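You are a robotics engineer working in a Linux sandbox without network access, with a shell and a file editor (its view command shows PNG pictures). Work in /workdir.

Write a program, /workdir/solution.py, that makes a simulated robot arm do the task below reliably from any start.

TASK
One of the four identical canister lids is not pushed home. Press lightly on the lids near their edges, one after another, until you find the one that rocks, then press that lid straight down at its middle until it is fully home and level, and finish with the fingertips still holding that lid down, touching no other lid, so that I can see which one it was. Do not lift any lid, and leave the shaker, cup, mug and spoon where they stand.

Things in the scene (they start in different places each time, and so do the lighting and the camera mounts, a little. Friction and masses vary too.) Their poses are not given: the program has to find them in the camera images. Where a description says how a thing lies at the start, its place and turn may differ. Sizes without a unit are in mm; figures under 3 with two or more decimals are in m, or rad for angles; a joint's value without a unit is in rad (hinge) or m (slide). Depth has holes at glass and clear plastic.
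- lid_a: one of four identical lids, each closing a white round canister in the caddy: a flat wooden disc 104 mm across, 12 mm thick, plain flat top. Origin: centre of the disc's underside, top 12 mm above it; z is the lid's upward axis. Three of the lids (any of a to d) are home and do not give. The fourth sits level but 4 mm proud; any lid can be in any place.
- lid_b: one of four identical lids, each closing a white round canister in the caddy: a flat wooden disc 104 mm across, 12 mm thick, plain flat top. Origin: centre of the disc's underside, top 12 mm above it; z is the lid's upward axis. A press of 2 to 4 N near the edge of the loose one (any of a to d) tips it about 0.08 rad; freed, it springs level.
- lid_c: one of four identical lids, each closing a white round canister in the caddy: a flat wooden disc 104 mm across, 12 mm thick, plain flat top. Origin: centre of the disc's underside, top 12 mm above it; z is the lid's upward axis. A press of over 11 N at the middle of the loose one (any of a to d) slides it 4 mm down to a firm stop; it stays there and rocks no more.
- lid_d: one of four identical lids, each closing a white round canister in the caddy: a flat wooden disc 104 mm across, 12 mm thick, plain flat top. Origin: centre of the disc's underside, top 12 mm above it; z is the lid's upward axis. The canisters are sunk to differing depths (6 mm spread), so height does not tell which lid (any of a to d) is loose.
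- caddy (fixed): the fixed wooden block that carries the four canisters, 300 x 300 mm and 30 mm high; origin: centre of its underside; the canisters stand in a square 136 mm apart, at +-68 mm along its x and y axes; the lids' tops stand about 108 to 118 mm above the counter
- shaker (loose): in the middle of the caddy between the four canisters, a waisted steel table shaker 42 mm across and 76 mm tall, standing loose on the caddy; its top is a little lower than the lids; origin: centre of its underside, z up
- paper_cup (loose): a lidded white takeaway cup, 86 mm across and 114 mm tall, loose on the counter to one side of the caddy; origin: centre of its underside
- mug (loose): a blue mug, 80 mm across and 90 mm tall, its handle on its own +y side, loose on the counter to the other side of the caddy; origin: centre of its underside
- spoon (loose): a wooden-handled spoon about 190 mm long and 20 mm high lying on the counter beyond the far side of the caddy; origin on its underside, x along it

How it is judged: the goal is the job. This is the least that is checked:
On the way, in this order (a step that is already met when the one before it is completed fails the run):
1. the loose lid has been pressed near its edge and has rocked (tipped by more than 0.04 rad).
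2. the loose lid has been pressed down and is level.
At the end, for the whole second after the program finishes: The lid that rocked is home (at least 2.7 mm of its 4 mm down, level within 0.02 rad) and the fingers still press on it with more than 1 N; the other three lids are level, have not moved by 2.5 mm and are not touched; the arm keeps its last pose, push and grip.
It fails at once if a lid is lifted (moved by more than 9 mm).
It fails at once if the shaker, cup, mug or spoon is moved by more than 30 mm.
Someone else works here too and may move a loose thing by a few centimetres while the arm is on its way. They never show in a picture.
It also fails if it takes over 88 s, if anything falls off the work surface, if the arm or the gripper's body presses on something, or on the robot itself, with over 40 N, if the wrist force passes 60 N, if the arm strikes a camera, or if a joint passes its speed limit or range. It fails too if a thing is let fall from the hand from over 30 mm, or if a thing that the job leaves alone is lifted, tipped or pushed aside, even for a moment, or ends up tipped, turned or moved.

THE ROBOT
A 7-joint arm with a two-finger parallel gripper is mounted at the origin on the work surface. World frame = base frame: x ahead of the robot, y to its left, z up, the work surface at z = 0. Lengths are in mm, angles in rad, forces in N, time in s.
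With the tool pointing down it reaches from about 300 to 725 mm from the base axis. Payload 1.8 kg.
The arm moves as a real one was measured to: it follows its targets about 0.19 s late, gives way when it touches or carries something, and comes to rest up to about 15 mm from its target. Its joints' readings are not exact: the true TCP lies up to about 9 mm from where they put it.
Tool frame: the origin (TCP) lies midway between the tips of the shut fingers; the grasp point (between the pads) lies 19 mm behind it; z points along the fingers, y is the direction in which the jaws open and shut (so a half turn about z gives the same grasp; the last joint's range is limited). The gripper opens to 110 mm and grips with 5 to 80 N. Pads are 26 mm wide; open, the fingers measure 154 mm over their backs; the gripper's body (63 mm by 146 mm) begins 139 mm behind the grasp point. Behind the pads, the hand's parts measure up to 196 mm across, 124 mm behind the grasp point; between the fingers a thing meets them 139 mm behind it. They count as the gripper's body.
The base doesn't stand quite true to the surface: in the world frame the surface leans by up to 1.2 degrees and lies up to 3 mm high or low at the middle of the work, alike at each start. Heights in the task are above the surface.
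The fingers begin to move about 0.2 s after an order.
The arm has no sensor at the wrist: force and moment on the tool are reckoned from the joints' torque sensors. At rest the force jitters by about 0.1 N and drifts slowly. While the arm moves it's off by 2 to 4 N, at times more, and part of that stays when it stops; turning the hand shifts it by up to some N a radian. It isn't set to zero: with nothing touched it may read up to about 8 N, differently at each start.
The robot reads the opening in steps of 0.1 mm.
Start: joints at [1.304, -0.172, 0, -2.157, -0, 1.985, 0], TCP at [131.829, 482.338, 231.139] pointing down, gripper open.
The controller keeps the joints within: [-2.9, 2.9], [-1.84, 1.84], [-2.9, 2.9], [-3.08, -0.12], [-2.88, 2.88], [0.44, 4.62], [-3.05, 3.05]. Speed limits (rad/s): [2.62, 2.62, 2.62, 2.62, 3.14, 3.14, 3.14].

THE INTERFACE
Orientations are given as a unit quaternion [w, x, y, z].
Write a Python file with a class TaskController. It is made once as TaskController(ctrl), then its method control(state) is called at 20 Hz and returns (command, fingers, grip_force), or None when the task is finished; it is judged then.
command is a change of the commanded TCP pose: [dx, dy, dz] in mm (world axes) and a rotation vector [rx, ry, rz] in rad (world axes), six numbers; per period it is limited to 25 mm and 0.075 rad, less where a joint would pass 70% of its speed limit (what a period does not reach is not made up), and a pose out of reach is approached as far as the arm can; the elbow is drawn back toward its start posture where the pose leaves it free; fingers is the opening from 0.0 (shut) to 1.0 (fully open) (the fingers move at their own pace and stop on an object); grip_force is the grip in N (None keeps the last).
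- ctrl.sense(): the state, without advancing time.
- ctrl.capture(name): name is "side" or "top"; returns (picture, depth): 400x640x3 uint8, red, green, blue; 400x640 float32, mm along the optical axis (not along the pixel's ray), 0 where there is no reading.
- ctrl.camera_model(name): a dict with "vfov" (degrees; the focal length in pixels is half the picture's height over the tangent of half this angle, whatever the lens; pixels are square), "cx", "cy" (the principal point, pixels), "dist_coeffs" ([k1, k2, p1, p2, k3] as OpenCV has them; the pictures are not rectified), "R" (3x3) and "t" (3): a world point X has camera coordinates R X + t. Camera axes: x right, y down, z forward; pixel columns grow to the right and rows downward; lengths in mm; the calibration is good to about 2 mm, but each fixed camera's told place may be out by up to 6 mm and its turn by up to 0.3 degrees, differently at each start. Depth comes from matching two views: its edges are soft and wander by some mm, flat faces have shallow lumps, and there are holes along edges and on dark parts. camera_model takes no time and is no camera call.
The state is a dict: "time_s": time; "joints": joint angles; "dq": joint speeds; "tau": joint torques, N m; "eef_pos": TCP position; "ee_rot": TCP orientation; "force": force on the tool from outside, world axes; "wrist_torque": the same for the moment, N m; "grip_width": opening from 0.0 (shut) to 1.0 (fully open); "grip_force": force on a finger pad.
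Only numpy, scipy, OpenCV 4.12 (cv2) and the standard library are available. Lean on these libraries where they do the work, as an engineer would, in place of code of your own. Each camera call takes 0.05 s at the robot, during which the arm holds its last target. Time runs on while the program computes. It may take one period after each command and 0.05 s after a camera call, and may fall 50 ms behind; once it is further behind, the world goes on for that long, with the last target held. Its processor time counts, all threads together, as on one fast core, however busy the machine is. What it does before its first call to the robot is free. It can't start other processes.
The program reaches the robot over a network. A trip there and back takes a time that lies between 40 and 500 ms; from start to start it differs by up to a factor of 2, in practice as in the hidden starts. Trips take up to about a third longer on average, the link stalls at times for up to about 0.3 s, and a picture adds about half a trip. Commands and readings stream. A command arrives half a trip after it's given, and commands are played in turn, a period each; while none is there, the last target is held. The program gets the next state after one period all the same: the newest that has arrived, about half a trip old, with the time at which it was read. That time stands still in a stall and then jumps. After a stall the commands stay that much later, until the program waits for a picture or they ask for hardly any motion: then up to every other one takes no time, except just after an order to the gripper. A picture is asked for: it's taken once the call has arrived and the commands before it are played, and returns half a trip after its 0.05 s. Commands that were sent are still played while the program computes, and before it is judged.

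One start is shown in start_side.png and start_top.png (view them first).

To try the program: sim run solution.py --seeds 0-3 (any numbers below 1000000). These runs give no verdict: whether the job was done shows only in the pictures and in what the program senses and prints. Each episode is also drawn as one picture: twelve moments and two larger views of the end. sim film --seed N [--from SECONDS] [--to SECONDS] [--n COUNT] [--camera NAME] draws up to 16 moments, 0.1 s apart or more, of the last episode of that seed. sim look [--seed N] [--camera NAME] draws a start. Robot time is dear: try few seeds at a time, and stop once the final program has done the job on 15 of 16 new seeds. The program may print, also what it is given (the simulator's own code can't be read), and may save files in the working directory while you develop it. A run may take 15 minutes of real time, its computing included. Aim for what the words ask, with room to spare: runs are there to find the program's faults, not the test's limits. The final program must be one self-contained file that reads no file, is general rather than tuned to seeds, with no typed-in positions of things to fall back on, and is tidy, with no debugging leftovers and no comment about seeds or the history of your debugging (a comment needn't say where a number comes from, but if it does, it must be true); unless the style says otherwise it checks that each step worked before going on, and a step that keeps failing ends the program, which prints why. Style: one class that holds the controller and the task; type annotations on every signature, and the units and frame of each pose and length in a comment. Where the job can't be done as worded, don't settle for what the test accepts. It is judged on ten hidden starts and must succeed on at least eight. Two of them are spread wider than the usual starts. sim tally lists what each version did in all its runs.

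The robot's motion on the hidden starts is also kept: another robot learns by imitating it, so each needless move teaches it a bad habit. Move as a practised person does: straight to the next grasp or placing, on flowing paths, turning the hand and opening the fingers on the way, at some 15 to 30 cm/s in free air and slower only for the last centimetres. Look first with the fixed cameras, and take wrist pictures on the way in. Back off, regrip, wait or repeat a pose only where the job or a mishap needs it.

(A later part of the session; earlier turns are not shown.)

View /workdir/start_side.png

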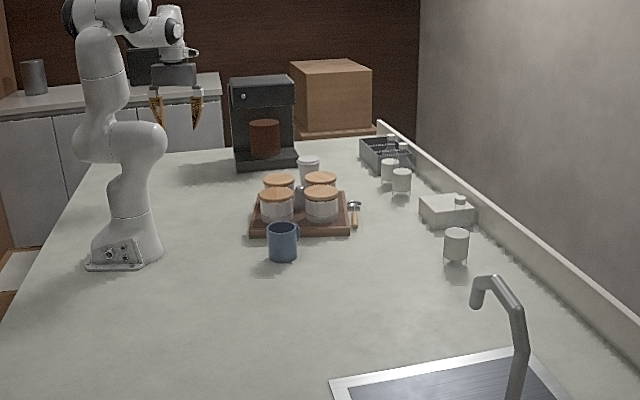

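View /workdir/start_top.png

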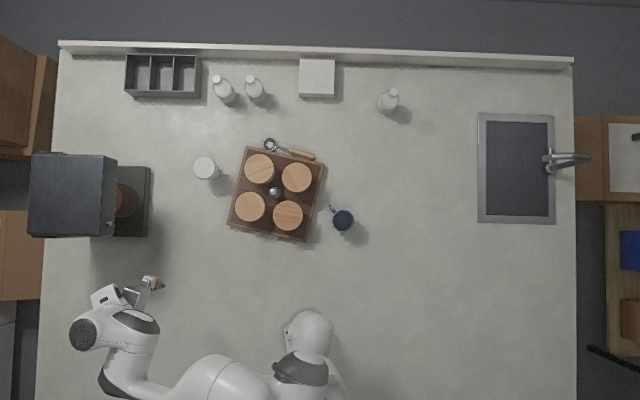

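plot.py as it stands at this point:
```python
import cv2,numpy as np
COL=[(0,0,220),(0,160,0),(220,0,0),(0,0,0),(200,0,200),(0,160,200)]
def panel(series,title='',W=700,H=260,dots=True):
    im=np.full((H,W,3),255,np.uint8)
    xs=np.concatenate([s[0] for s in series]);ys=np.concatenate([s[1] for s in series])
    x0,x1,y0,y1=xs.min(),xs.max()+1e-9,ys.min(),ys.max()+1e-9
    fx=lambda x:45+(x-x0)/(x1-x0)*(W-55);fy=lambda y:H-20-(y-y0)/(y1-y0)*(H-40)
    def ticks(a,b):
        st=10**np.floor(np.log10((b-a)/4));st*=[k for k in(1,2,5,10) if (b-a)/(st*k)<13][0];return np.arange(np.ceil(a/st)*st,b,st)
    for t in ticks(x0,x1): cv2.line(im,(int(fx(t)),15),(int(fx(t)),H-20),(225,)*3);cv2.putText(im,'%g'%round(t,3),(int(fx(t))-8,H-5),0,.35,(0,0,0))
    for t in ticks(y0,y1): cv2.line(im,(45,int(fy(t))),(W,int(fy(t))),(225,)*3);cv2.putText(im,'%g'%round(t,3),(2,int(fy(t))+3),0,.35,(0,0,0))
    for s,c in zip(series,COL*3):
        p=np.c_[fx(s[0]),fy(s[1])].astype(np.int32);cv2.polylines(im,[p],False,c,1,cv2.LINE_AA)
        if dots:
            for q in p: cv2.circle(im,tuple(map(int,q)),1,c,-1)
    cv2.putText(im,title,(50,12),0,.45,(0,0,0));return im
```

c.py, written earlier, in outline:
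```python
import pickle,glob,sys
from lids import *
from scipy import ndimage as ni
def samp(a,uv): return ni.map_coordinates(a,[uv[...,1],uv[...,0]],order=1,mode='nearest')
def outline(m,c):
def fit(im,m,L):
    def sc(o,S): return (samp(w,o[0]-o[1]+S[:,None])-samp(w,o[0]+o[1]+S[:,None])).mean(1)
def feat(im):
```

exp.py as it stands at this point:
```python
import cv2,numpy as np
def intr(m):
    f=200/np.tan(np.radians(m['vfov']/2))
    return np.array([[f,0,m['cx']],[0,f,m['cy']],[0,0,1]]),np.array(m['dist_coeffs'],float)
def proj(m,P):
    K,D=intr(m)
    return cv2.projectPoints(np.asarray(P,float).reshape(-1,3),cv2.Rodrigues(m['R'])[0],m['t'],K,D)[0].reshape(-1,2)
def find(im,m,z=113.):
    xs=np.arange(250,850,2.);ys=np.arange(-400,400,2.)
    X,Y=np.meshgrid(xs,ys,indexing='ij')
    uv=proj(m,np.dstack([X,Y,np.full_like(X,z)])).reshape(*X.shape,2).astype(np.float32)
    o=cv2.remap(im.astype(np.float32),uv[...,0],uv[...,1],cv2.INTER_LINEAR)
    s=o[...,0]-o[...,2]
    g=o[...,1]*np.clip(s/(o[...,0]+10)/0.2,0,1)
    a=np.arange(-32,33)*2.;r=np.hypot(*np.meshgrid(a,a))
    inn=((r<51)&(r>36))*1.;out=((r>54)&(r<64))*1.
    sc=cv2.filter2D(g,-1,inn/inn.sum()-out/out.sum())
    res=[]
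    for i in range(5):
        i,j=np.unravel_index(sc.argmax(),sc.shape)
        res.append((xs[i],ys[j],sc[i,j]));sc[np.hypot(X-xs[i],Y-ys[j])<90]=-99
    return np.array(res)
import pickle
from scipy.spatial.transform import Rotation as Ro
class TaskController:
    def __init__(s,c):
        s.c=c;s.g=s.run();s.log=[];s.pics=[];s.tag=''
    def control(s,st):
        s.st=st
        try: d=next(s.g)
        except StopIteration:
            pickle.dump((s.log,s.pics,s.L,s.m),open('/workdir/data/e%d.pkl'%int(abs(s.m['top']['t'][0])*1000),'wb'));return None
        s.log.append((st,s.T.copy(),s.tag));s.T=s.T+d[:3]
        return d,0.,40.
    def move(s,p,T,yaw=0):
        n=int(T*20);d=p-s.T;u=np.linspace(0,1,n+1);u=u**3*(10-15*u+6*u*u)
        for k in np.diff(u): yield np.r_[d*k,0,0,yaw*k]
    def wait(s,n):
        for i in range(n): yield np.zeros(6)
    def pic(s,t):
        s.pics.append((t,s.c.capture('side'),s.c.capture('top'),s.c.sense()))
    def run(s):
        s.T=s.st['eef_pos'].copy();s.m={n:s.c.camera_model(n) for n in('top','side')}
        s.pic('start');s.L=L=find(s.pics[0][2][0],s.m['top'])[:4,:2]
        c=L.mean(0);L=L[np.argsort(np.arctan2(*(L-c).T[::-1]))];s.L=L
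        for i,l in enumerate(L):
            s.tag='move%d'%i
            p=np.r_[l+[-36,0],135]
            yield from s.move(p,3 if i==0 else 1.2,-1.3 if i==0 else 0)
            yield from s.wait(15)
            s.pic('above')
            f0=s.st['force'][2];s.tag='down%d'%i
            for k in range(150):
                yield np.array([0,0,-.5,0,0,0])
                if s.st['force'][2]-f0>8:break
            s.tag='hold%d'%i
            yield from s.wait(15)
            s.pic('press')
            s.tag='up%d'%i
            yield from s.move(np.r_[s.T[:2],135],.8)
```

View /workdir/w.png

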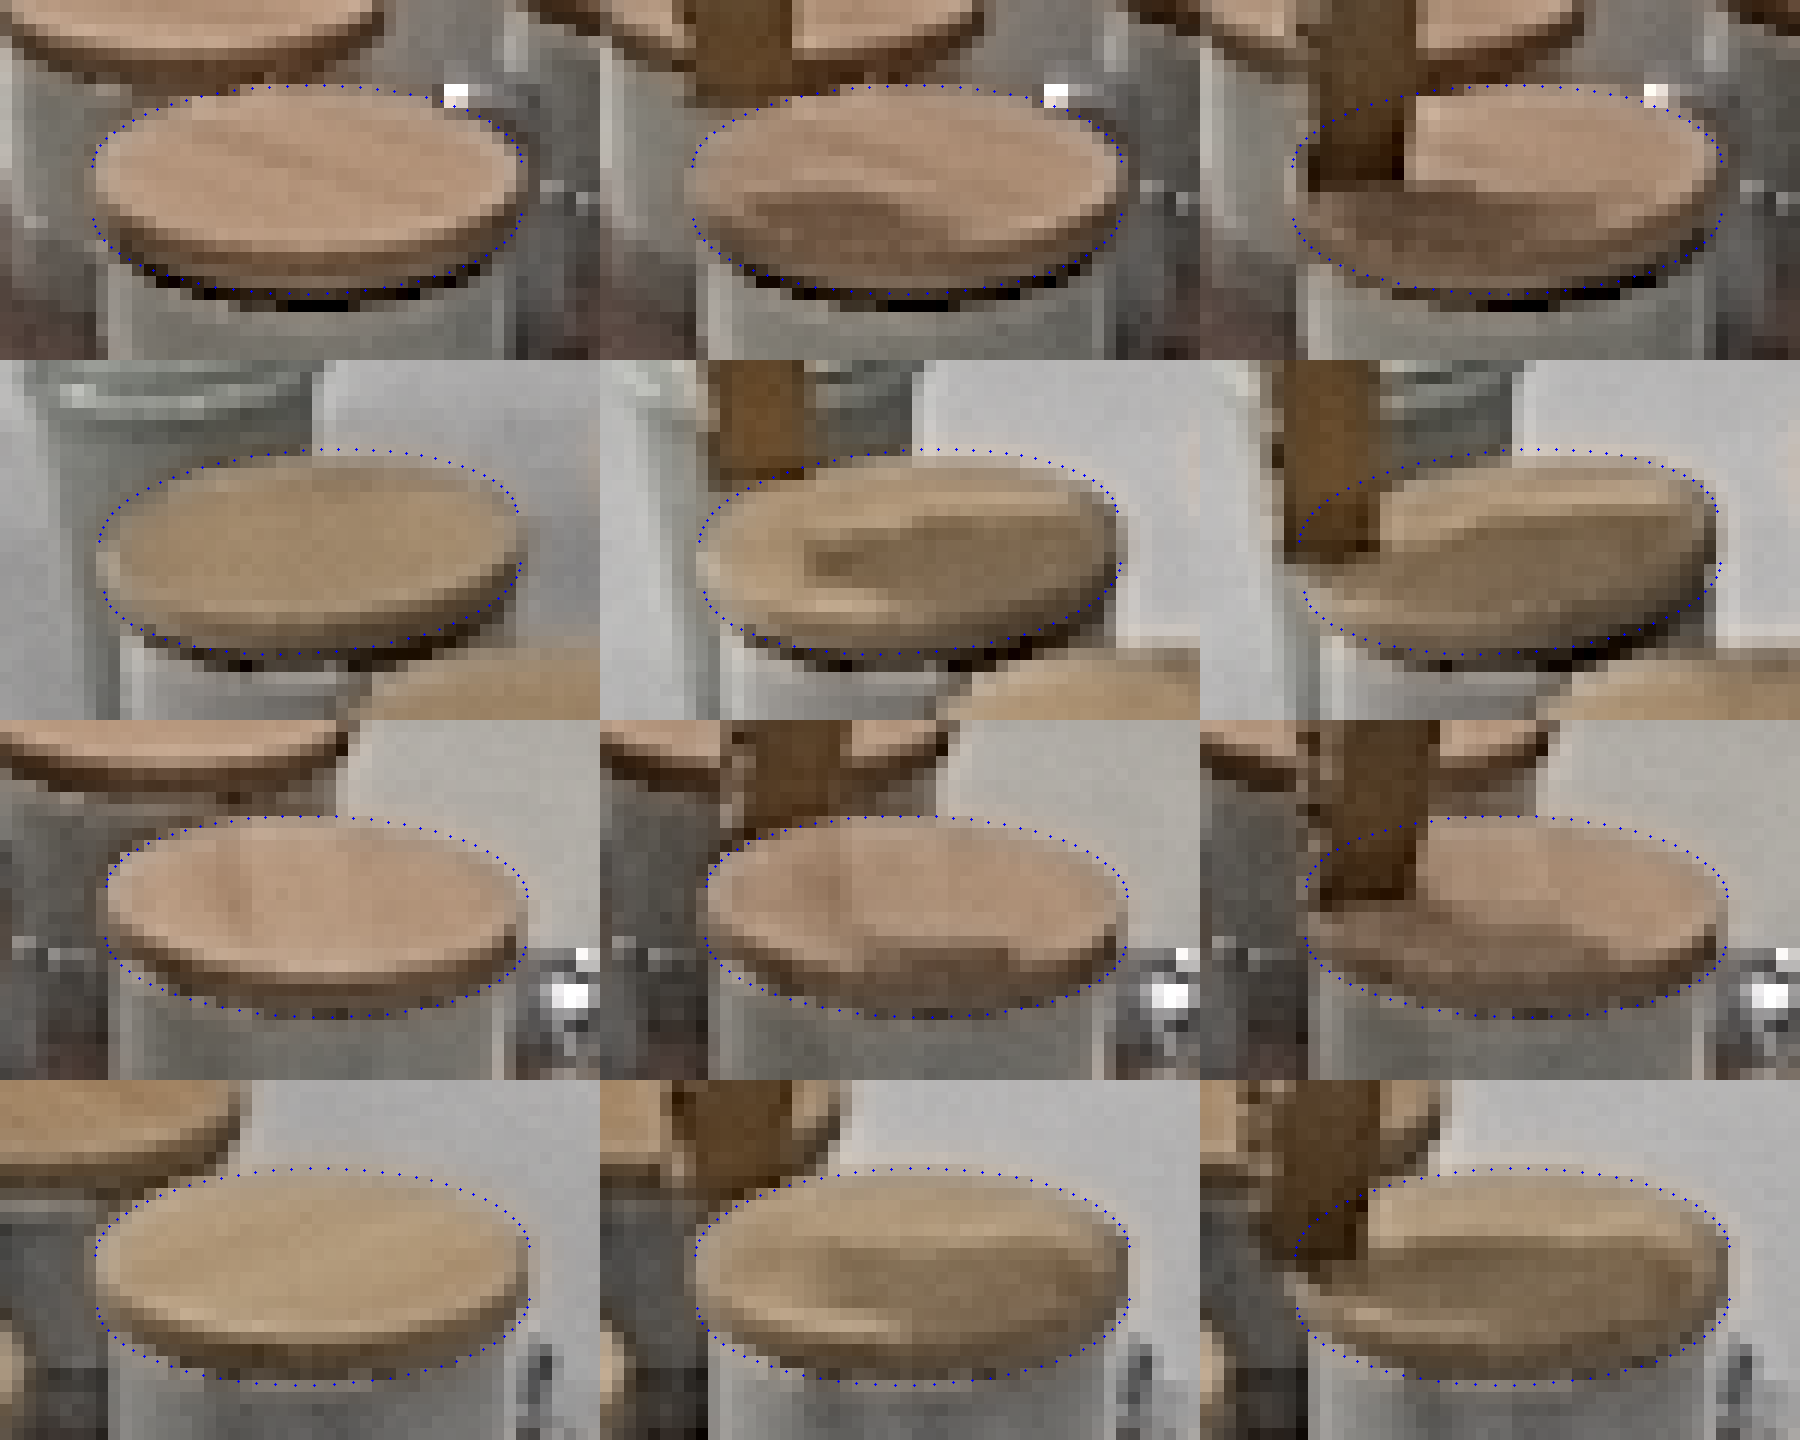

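```bash
cd /workdir; mkdir -p old; mv data/e* old/; cat lids.py | sed '/^if __name__/,$d' > exp.py; cat >> exp.py <<'E'
import pickle
from scipy.interpolate import CubicHermiteSpline as H
from scipy.spatial.transform import Rotation as Ro
def mj(u):
    u=np.clip(u,0,1);return u**3*(10-15*u+6*u*u)
class TaskController:
    def __init__(s,c):
        s.c=c;s.g=s.run();s.log=[];s.pics=[];s.tag=''
    def control(s,st):
        s.st=st
        try: p=next(s.g)
        except StopIteration:
            pickle.dump((s.log,s.pics,s.L,s.m),open('/workdir/data/e%d.pkl'%int(abs(s.m['top']['t'][0])*1000),'wb'));return None
        s.log.append((st,s.T.copy(),s.tag));d=p-s.T;s.T=np.array(p)
        return np.r_[d,0,0,0],0.,40.
    def hop(s,p,apex):
        a=s.T.copy();D=np.linalg.norm((p-a)[:2]);Tt=1.1+D/400
        z=H([0,Tt*.42,Tt],[a[2],apex,p[2]],[0,0,-12])
        for t in np.arange(1,round(Tt*20)+1)/20:
            yield np.r_[(a+(p-a)*mj((t-.15)/(Tt-.35)))[:2],z(t)]
    def pic(s,t):
        s.pics.append((t,s.c.capture('side'),s.c.sense()))
    def press(s,lead=13,v=12):
        h=[]
        for k in range(100):
            P=s.st['eef_pos'];h.append((s.st['time_s'],P[2]))
            yield np.r_[s.T[:2],min(s.T[2],max(s.T[2]-v/20,P[2]-lead))]
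            if k>12 and h[-1][0]-h[-5][0]>.15 and h[-5][1]-h[-1][1]<.4 and P[2]-s.T[2]>lead-.7:break
    def run(s):
        s.T=s.st['eef_pos'].copy();s.m={n:s.c.camera_model(n) for n in('top','side')}
        top=s.c.capture('top');s.pic('start');L=find(top[0],s.m['top'])[:4,:2]
        c=L.mean(0);L=L[np.argsort(np.arctan2(*(L-c).T[::-1]))];L=np.roll(L,-np.argmin(np.linalg.norm(L-s.T[:2],axis=1)),0);s.L=L
        e=np.array([.97,-.24]);zs=[]
        for i,l in enumerate(L):
            s.tag='move%d'%i
            if i==0:
                a=s.T.copy();p=np.r_[l-36*e,140]
                for u in np.arange(1,45)/44: yield np.r_[(a+(p-a)*mj(u*1.1))[:2],a[2]+(p-a)[2]*mj((u-.3)/.7)]
                s.pic('above')
            else: yield from s.hop(np.r_[l-36*e,zs[0]+12],zs[0]+36)
            s.tag='down%d'%i
            yield from s.press()
            s.pic('press');zs.append(s.c.sense()['eef_pos'][2])
        for i,l in enumerate(L):
            s.tag='mmove%d'%i
            yield from s.hop(np.r_[l,zs[i]+9],zs[i]+30)
            s.tag='mdown%d'%i
            yield from s.press()
            z=s.st['eef_pos'][2];print(i,round(zs[i],1),round(z-zs[i],1))
            if z-zs[i]>1.5:
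                s.tag='home%d'%i
                yield from s.press(36,15)
                for k in range(15): yield s.T
                s.pic('home');print('slid',z-s.st['eef_pos'][2]);break
E
sim run exp.py --seeds 2-7
```

```text
seed 2: ran (38.11 s, 0.05 s of it while the program computed)
  peaks (forces smoothed over 0.04 s; joint_speed as a share of its limit): {'wrist_N': 21.73, 'joint_speed': 0.31}
  printed:
    0 116.5 0.2
    1 116.6 0.3
    2 118.4 0.4
    3 115.2 3.7
    slid 5.410606760178226
seed 3: ran (33.15 s, 0.06 s of it while the program computed)
  peaks (forces smoothed over 0.04 s; joint_speed as a share of its limit): {'wrist_N': 17.2, 'joint_speed': 0.31}
  printed:
    0 116.8 0.3
    1 114.1 0.4
    2 113.7 4.2
    slid 5.16169425565505
seed 4: ran (31.68 s, 0.05 s of it while the program computed)
  peaks (forces smoothed over 0.04 s; joint_speed as a share of its limit): {'wrist_N': 19.31, 'joint_speed': 0.26}
  printed:
    0 118.6 0.3
    1 118.7 0.3
    2 118.3 4.2
    slid 4.756275694351743
seed 5: ran (30.09 s, 0.1 s of it while the program computed)
  peaks (forces smoothed over 0.04 s; joint_speed as a share of its limit): {'wrist_N': 23.91, 'joint_speed': 0.28}
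  printed:
    0 117.2 0.3
    1 118.5 4.0
    slid 5.168423942383285
seed 6: ran (37.83 s, 0.12 s of it while the program computed)
  peaks (forces smoothed over 0.04 s; joint_speed as a share of its limit): {'wrist_N': 18.96, 'joint_speed': 0.27}
  printed:
    0 116.7 0.4
    1 117.0 0.4
    2 114.5 0.5
    3 112.4 4.6
    slid 4.92050010507765
seed 7: ran (33.07 s, 0.07 s of it while the program computed)
  peaks (forces smoothed over 0.04 s; joint_speed as a share of its limit): {'wrist_N': 18.79, 'joint_speed': 0.26}
  printed:
    0 119.1 0.2
    1 117.7 0.3
    2 113.1 4.2
    slid 5.053143550652109
seed 2 drawn, picture: /workdir/pics/film_14_2.png
seed 3 drawn, picture: /workdir/pics/film_14_3.png
seed 4 drawn, picture: /workdir/pics/film_14_4.png
seed 5 drawn, picture: /workdir/pics/film_14_5.png
seed 6 drawn, picture: /workdir/pics/film_14_6.png
seed 7 drawn, picture: /workdir/pics/film_14_7.png
6 run
```

```bash
cd /workdir; cat > b.py <<'E'
from plot import *
from c import *
cols=[];rows=[]
for f in sorted(glob.glob('data/e*.pkl')):
    log,pics,L,m=pickle.load(open(f,'rb'))
    t=np.array([l[0]['time_s'] for l in log]);P=np.array([l[0]['eef_pos'] for l in log]);F=np.array([l[0]['force'] for l in log]);T=np.array([l[1] for l in log]);tag=np.array([l[2] for l in log])
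    ks=[(tag=='down%d'%i) for i in range(4)]
    ks=[k&(P[:,2]<P[k,2][-1]+14) for k in ks]
    lo=[x for x in tag if x.startswith('home')][0]
    Z=lambda k:P[k,2]-P[k,2][-1]
    ps=[panel([(Z(k)[1:],np.clip(np.diff(P[k,2])/np.maximum(np.diff(t[k]),.01),-30,5)) for k in ks],f+lo+' v',480,260)]
    ps.append(panel([(Z(k),(P-T)[k,2]) for k in ks],'lag',480,260))
    ps.append(panel([(Z(k),F[k,2]) for k in ks],'F',480,260))
    k=(tag==lo)|(tag=='mdown'+lo[-1]);ps.append(panel([(Z(k),F[k,2])],'home',480,260))
    cols.append(np.hstack(ps))
    print(f,lo,[np.round((P-T)[k][-1,:2],1).tolist() for k in ks+[k]],[round(k.sum()/20,1) for k in ks])
    r=[]
    for p in pics[1:]:
        c=proj(m['side'],p[2]['eef_pos'])[0].astype(int)
        a=cv2.resize(p[1][0][c[1]-50:c[1]+14,c[0]-28:c[0]+36,::-1],None,fx=5,fy=5,interpolation=cv2.INTER_CUBIC)
        q=(proj(m['side'],p[2]['eef_pos'])[0]-[c[0]-28,c[1]-50]+.5)*5
        cv2.circle(a,tuple(q.astype(int)),2,(0,255,0),-1);r.append(a)
    rows.append(np.hstack(r))
cv2.imwrite('v.png',np.vstack(cols));cv2.imwrite('w.png',np.vstack(rows))
E
python3 b.py
```

View /workdir/v.png

View /workdir/w.png

```text
data/e15603.pkl home2 [[0.7, -4.2], [-0.4, -2.4], [-3.6, -3.5], [-2.5, -3.2], [0.7, -3.4]] [np.float64(1.4), np.float64(1.8), np.float64(1.8), np.float64(1.7)]
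data/e15897.pkl home2 [[0.3, -4.4], [-0.9, 0.5], [-2.8, -2.6], [-6.0, 0.1], [0.9, -2.5]] [np.float64(1.4), np.float64(1.6), np.float64(2.1), np.float64(1.7)]
data/e18686.pkl home1 [[-0.0, -3.8], [-1.5, -0.7], [-3.3, -2.4], [-3.7, -1.0], [0.0, 2.5]] [np.float64(1.4), np.float64(1.7), np.float64(1.9), np.float64(1.9)]
data/e20449.pkl home2 [[0.8, -3.4], [-0.3, -3.2], [-3.4, -5.4], [0.8, -3.9], [1.4, -5.5]] [np.float64(1.4), np.float64(1.8), np.float64(1.7), np.float64(1.4)]
data/e36954.pkl home3 [[-0.7, -2.5], [-1.7, -1.6], [-4.7, -1.5], [-2.1, -2.3], [-1.3, -0.3]] [np.float64(1.4), np.float64(1.6), np.float64(1.7), np.float64(1.6)]
data/e40112.pkl home3 [[0.3, -4.0], [-0.5, -2.7], [-2.4, -3.3], [-4.4, -3.3], [-1.6, -0.6]] [np.float64(1.4), np.float64(1.6), np.float64(1.8), np.float64(1.6)]
```

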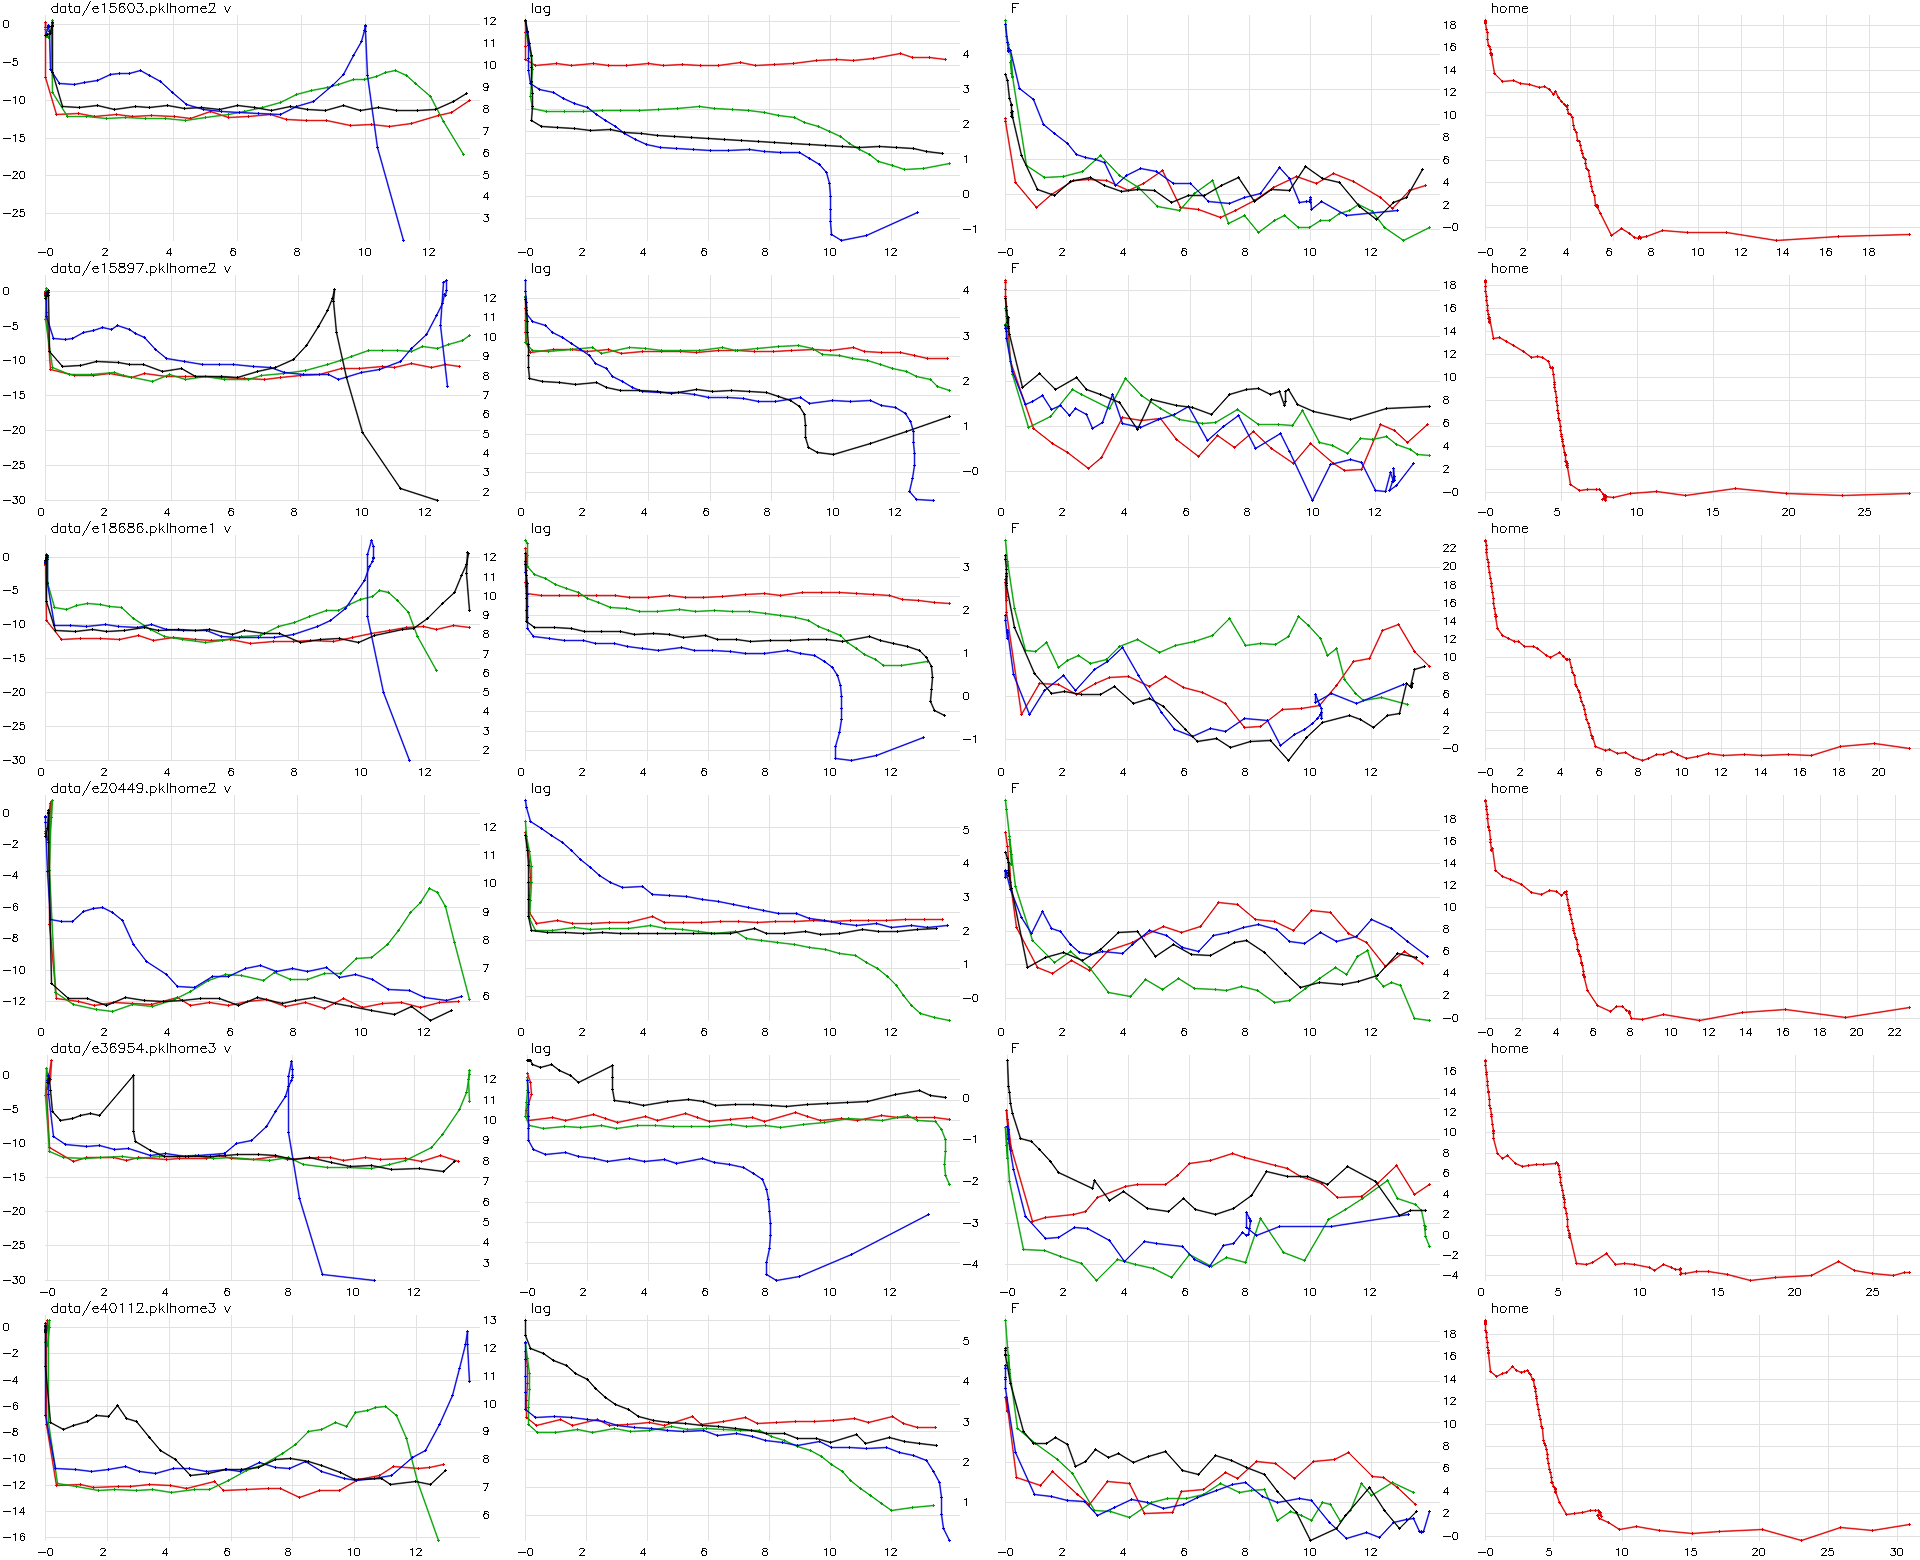

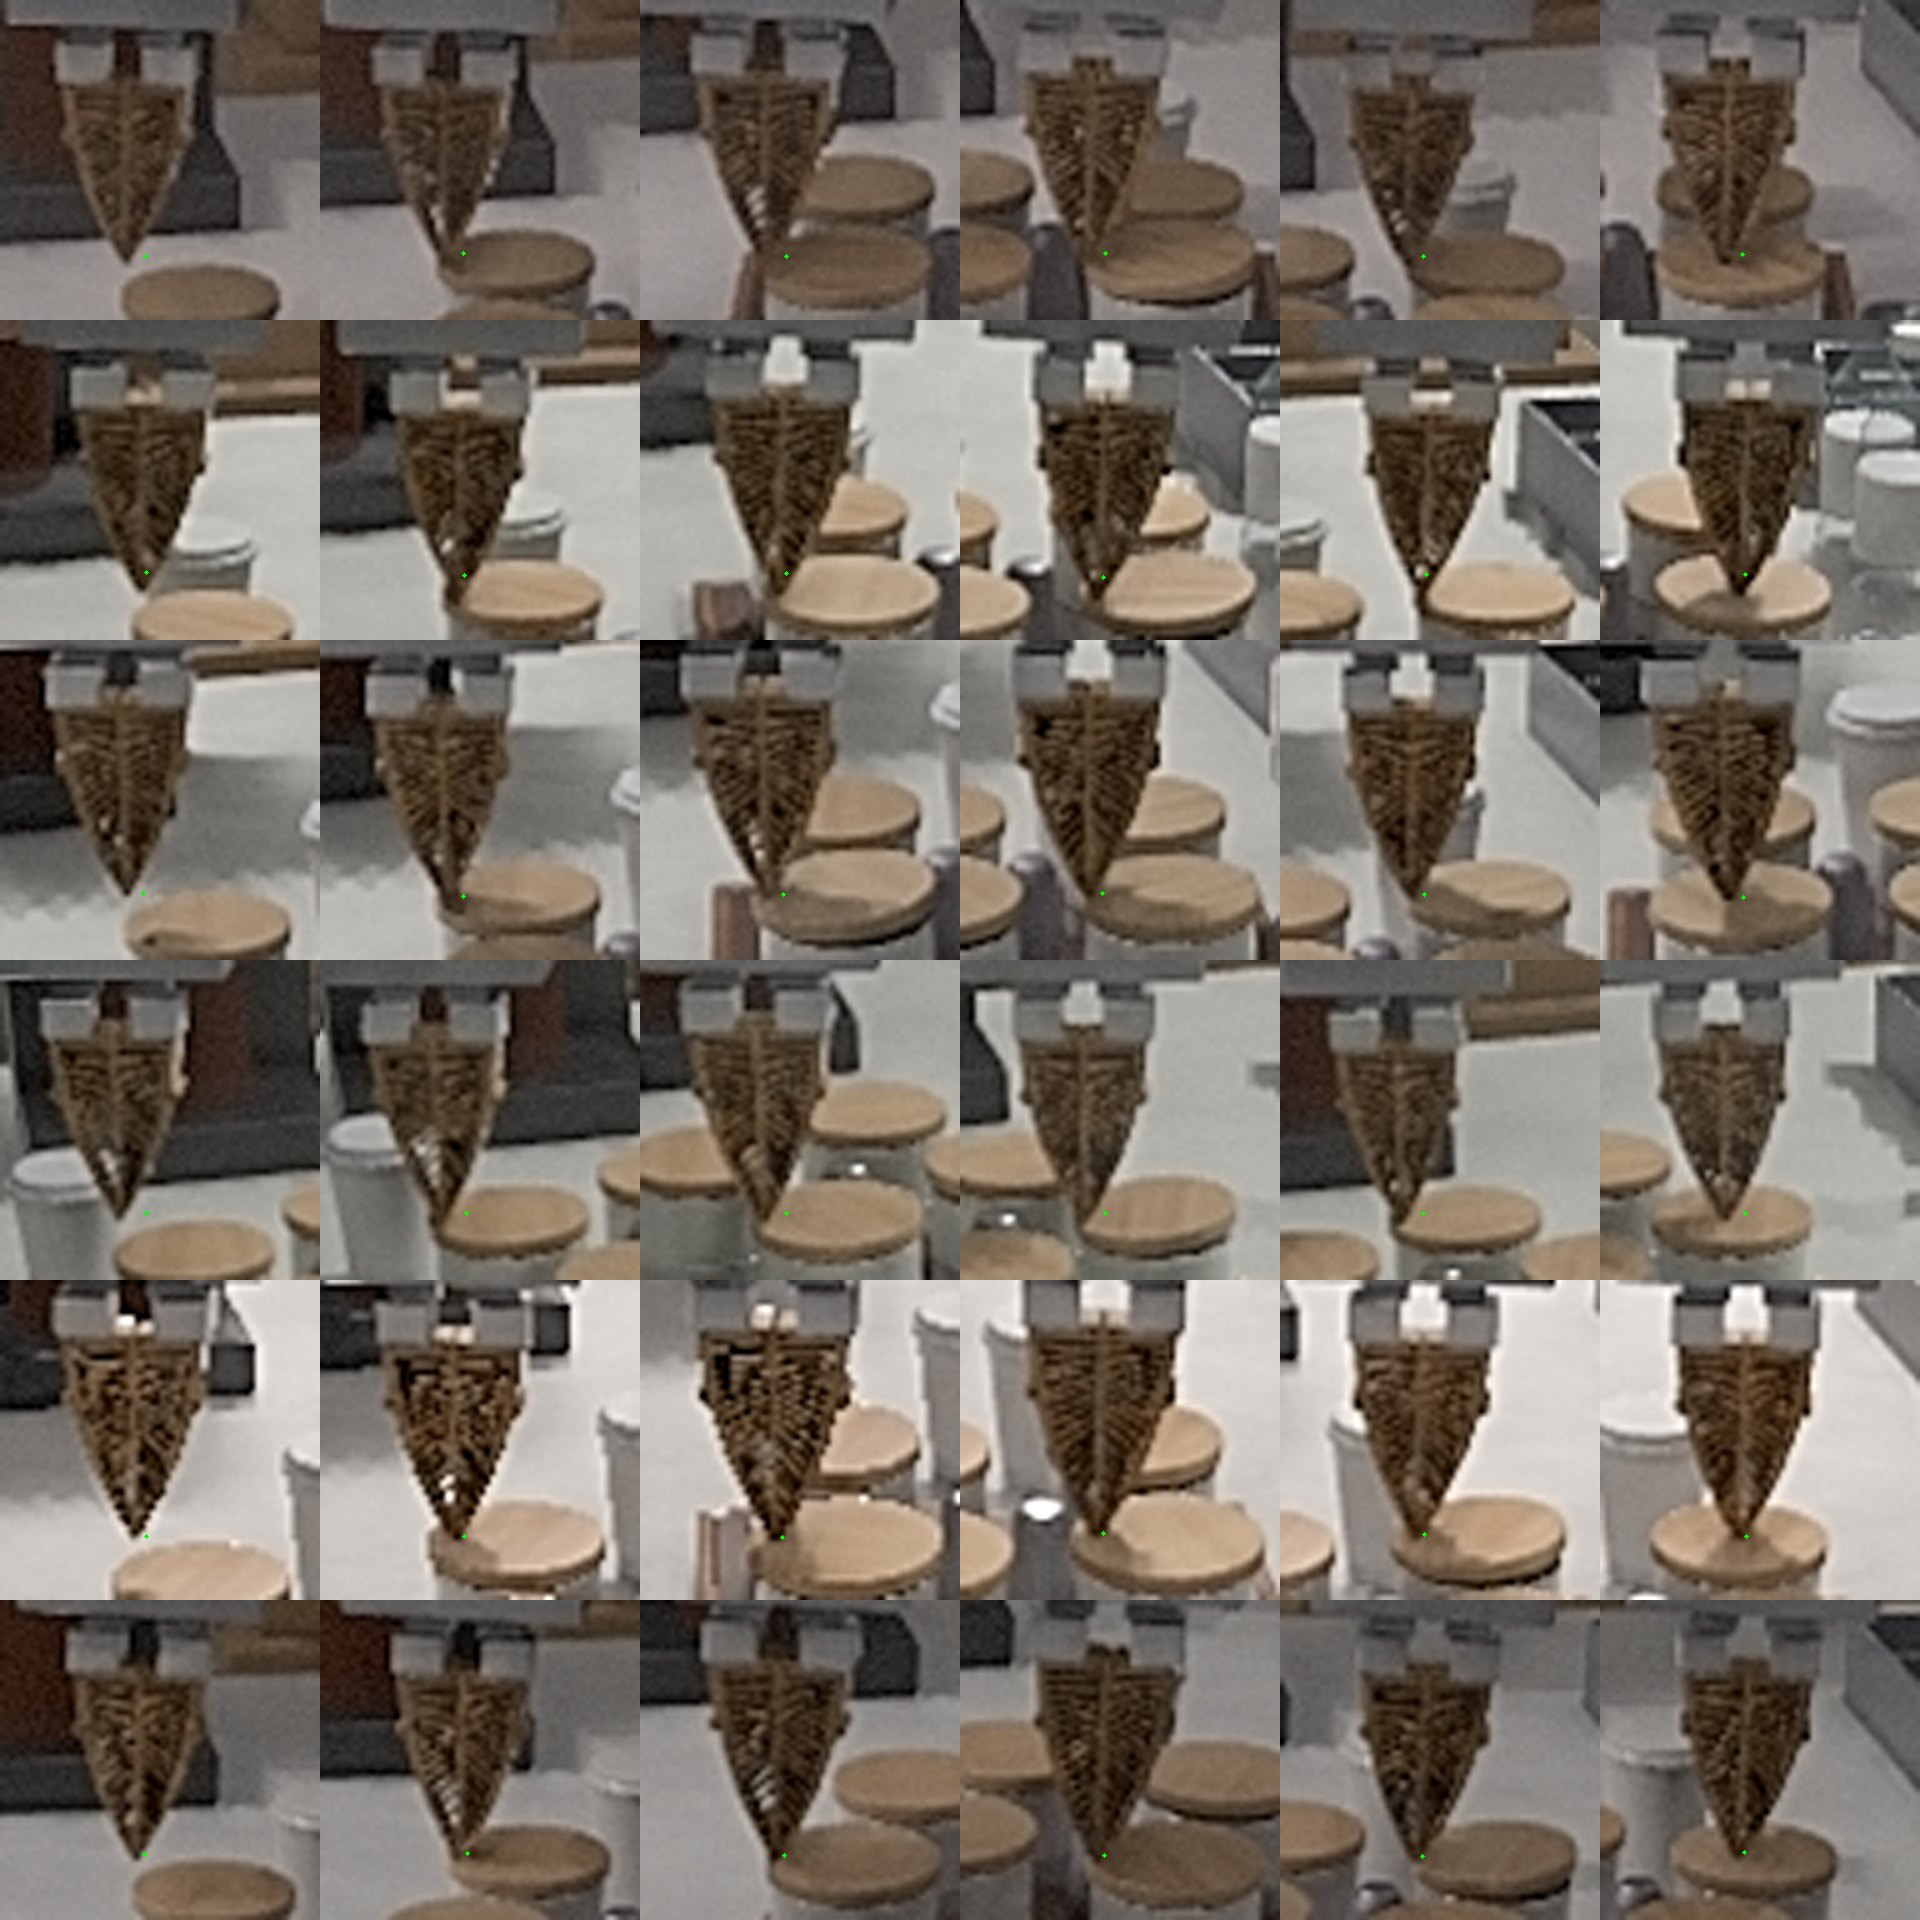

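```bash
cd /workdir; cat > t.py <<'E'
from c import *
from scipy.spatial.transform import Rotation as Ro
def find2(im,m,z=113.):
    L=find(im,m)[:4,:2];w=ni.gaussian_filter(im[...,0].astype(float)-im[...,2],.6);out=[]
    a=np.linspace(0,2*np.pi,48,endpoint=False);r=np.c_[np.cos(a),np.sin(a),0*a]
    S=np.stack(np.meshgrid(*[np.arange(-5,5.1,.5)]*2,[0]),-1).reshape(-1,1,3)
    for l in L:
        f=lambda R:samp(w,proj(m,np.r_[l,z]+S+R*r).reshape(len(S),-1,2)).mean(1)
        out.append(l+S[(f(49)-f(55)).argmax(),0,:2])
    return np.array(out)
def tip(im,m,st,prof,ret=False):
    R=Ro.from_quat(st['ee_rot'],scalar_first=True).as_matrix();P=st['eef_pos']
    cam=-m['R'].T@m['t'];near=np.sign((cam-P)@R[:,0])
    h=np.arange(4,70,2.5);w=np.interp(h,[0,70],prof)
    f=np.log(ni.gaussian_filter(im.astype(float),(.5,.5,0))+15)
    ch=[f.mean(2),2*(f[...,0]-f[...,2])]
    def pts(dw): return proj(m,np.vstack([P+np.outer(-h,R[:,2])+s*np.outer(w+dw,R[:,1]) for s in(-1,1)]))
    I,O=pts(-3.5),pts(3.5)
    S=np.stack(np.meshgrid(np.arange(-9,9.01,.33),np.arange(-9,9.01,.33)),-1).reshape(-1,1,2)
    d=np.sqrt(sum((samp(c,I+S)-samp(c,O+S))**2 for c in ch))
    sc=np.sqrt(d).mean(1);i=sc.argmax()
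    return S[i,0],sc[i],pts(0)+S[i]
if __name__=='__main__':
  rows=[]
  for f in sorted(glob.glob('data/e*.pkl')):
    log,pics,L,m=pickle.load(open(f,'rb'));ms=m['side']
    S,O=fit(pics[0][1][0],ms,L);print(f,np.round(S,1).tolist())
    r=[];D=[]
    for j,p in enumerate(pics[1:]):
        d,sc,uv=tip(p[1][0],ms,p[2],[5,35]);D.append(d)
        s=''
        if 1<=j<=4:
            l=np.r_[L[j-1],113];px=proj(ms,l)[0]+S[j-1];tp=proj(ms,p[2]['eef_pos'])[0]+D[0]
            J=np.array([proj(ms,l+e)[0]-proj(ms,l)[0] for e in np.eye(3)]).T
            s=np.linalg.solve(J[:,:2],tp-px).round(1),(p[2]['eef_pos']-l).round(1)
        print('  ',d.round(1),round(sc,2),s)
        c=proj(ms,p[2]['eef_pos'])[0].astype(int)
        a=cv2.resize(p[1][0][c[1]-50:c[1]+14,c[0]-28:c[0]+36,::-1],None,fx=5,fy=5,interpolation=cv2.INTER_CUBIC)
        for q in (uv-[c[0]-28,c[1]-50]+.5)*5: cv2.circle(a,tuple(q.astype(int)),1,(0,255,0),-1)
        cv2.circle(a,tuple(((proj(ms,p[2]['eef_pos'])[0]+d-[c[0]-28,c[1]-50]+.5)*5).astype(int)),2,(0,0,255),-1)
        r.append(a)
    rows.append(np.hstack(r))
  cv2.imwrite('w.png',np.vstack(rows))
  for pr in ([2,32],[2,35],[4,33],[4,36],[6,33],[6,36],[4,39],[6,39],[8,36]):
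    print(pr,np.mean([tip(p[1][0],ms,p[2],pr)[1] for p in pics[1:]]))
E
python3 t.py
```

View /workdir/w.png

```text
data/e15603.pkl [[-0.4, -1.8], [-0.2, -1.0], [-0.0, -2.0], [0.6, -0.2]]
   [-4.7  0.2] 0.69 
   [-4.  -0.4] 0.75 (array([-48.7,   3.4]), array([-34.2,   4.5,   5.6]))
   [-4.  -0.4] 0.86 (array([-48.2,  13. ]), array([-35.3,   6.2,   5.7]))
   [-4.  -1.7] 0.78 (array([-53.5,   3.3]), array([-38.5,   5.2,   5.3]))
   [-3.4  0.6] 0.86 (array([-54.6,   7.4]), array([-37.4,   5.5,   1. ]))
   [-3.7 -1.7] 0.68 
data/e15897.pkl [[0.4, 1.0], [0.2, 2.2], [0.4, 1.4], [0.4, 0.6]]
   [-0.4  1.6] 0.98 
   [-1.4  2.9] 1.02 (array([-36.2,  10. ]), array([-34.6,   4.3,   3.8]))
   [-1.4  2.2] 1.06 (array([-35.9,  16.9]), array([-35.8,   9.2,   1.1]))
   [-1.1  3.2] 1.0 (array([-40.,   7.]), array([-37.7,   6.1,   0.7]))
   [-0.7  2.9] 1.11 (array([-41.6,  15.6]), array([-40.9,   8.7,   5.7]))
   [-0.4  2.6] 1.0 
data/e18686.pkl [[-0.8, -2.4], [-0.6, -3.2], [0.2, -1.2], [-0.4, -1.8]]
   [-3.4 -1.1] 0.85 
   [-3.4 -1.4] 0.91 (array([-42.9,   7. ]), array([-34.9,   4.9,   4.2]))
   [-3.4 -1.7] 0.98 (array([-44.7,   7.9]), array([-36.4,   7.9,   5.5]))
   [-2.7 -0.7] 1.07 (array([-46. ,  16.1]), array([-38.2,   6.2,   3.5]))
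   [-2.4 -1.1] 0.95 (array([-47.6,   9.8]), array([-38.6,   7.7,   2.1]))
   [-3.1 -0.7] 0.95 
data/e20449.pkl [[-2.8, -1.8], [-1.8, -1.2], [-1.4, -0.6], [-2.0, -0.8]]
   [-5.7 -1.1] 0.91 
   [-4.7 -0.1] 0.95 (array([-42.2,  17.8]), array([-34.1,   5.3,   6.1]))
   [-4.4 -0.7] 0.94 (array([-44.8,  19.3]), array([-35.2,   5.5,   4.7]))
   [-4.   0.2] 0.92 (array([-50.3,  11.5]), array([-38.3,   3.2,   0.1]))
   [-4.  -0.1] 0.73 (array([-44.5,  15.9]), array([-34.1,   4.7,   1.7]))
   [-3.7  0.6] 0.96 
data/e36954.pkl [[-2.0, -1.4], [-1.2, -1.0], [-1.8, -1.2], [-1.8, -2.0]]
   [-2.1 -1.4] 1.07 
   [-1.7 -0.7] 1.21 (array([-34.7,  14.3]), array([-35.7,   6.2,   3.5]))
   [-1.4 -1.4] 1.16 (array([-37.4,  17.3]), array([-36.6,   7.1,   3.6]))
   [-1.1 -0.4] 0.97 (array([-37.1,  19.5]), array([-39.6,   7.2,   5.4]))
   [-1.4 -0.7] 1.13 (array([-37.6,   7.2]), array([-37. ,   6.4,   2.2]))
   [-1.1 -0.7] 1.13 
data/e40112.pkl [[1.2, -1.8], [1.6, -1.4], [1.2, -0.6], [1.8, -1.8]]
   [-2.4 -1.1] 0.87 
   [-2.1 -1.1] 0.94 (array([-45.3,   9.4]), array([-34.6,   4.7,   3.7]))
   [-1.7 -1.1] 1.13 (array([-46. ,  14.7]), array([-35.4,   6. ,   4. ]))
   [-1.1 -1.4] 0.84 (array([-46. ,  13.7]), array([-37.3,   5.4,   1.5]))
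   [-1.1 -0.4] 1.02 (array([-54.1,  -0.5]), array([-39.3,   5.4,  -0.6]))
   [-1.1 -0.1] 0.97 
[2, 32] 0.9654840668496573
[2, 35] 0.9401253377001656
[4, 33] 0.9711360081827968
[4, 36] 0.9428794025297346
[6, 33] 0.971840504497569
[6, 36] 0.956070673840497
[4, 39] 0.9154622757840386
[6, 39] 0.9360328886569341
[8, 36] 0.9600241994643479
```

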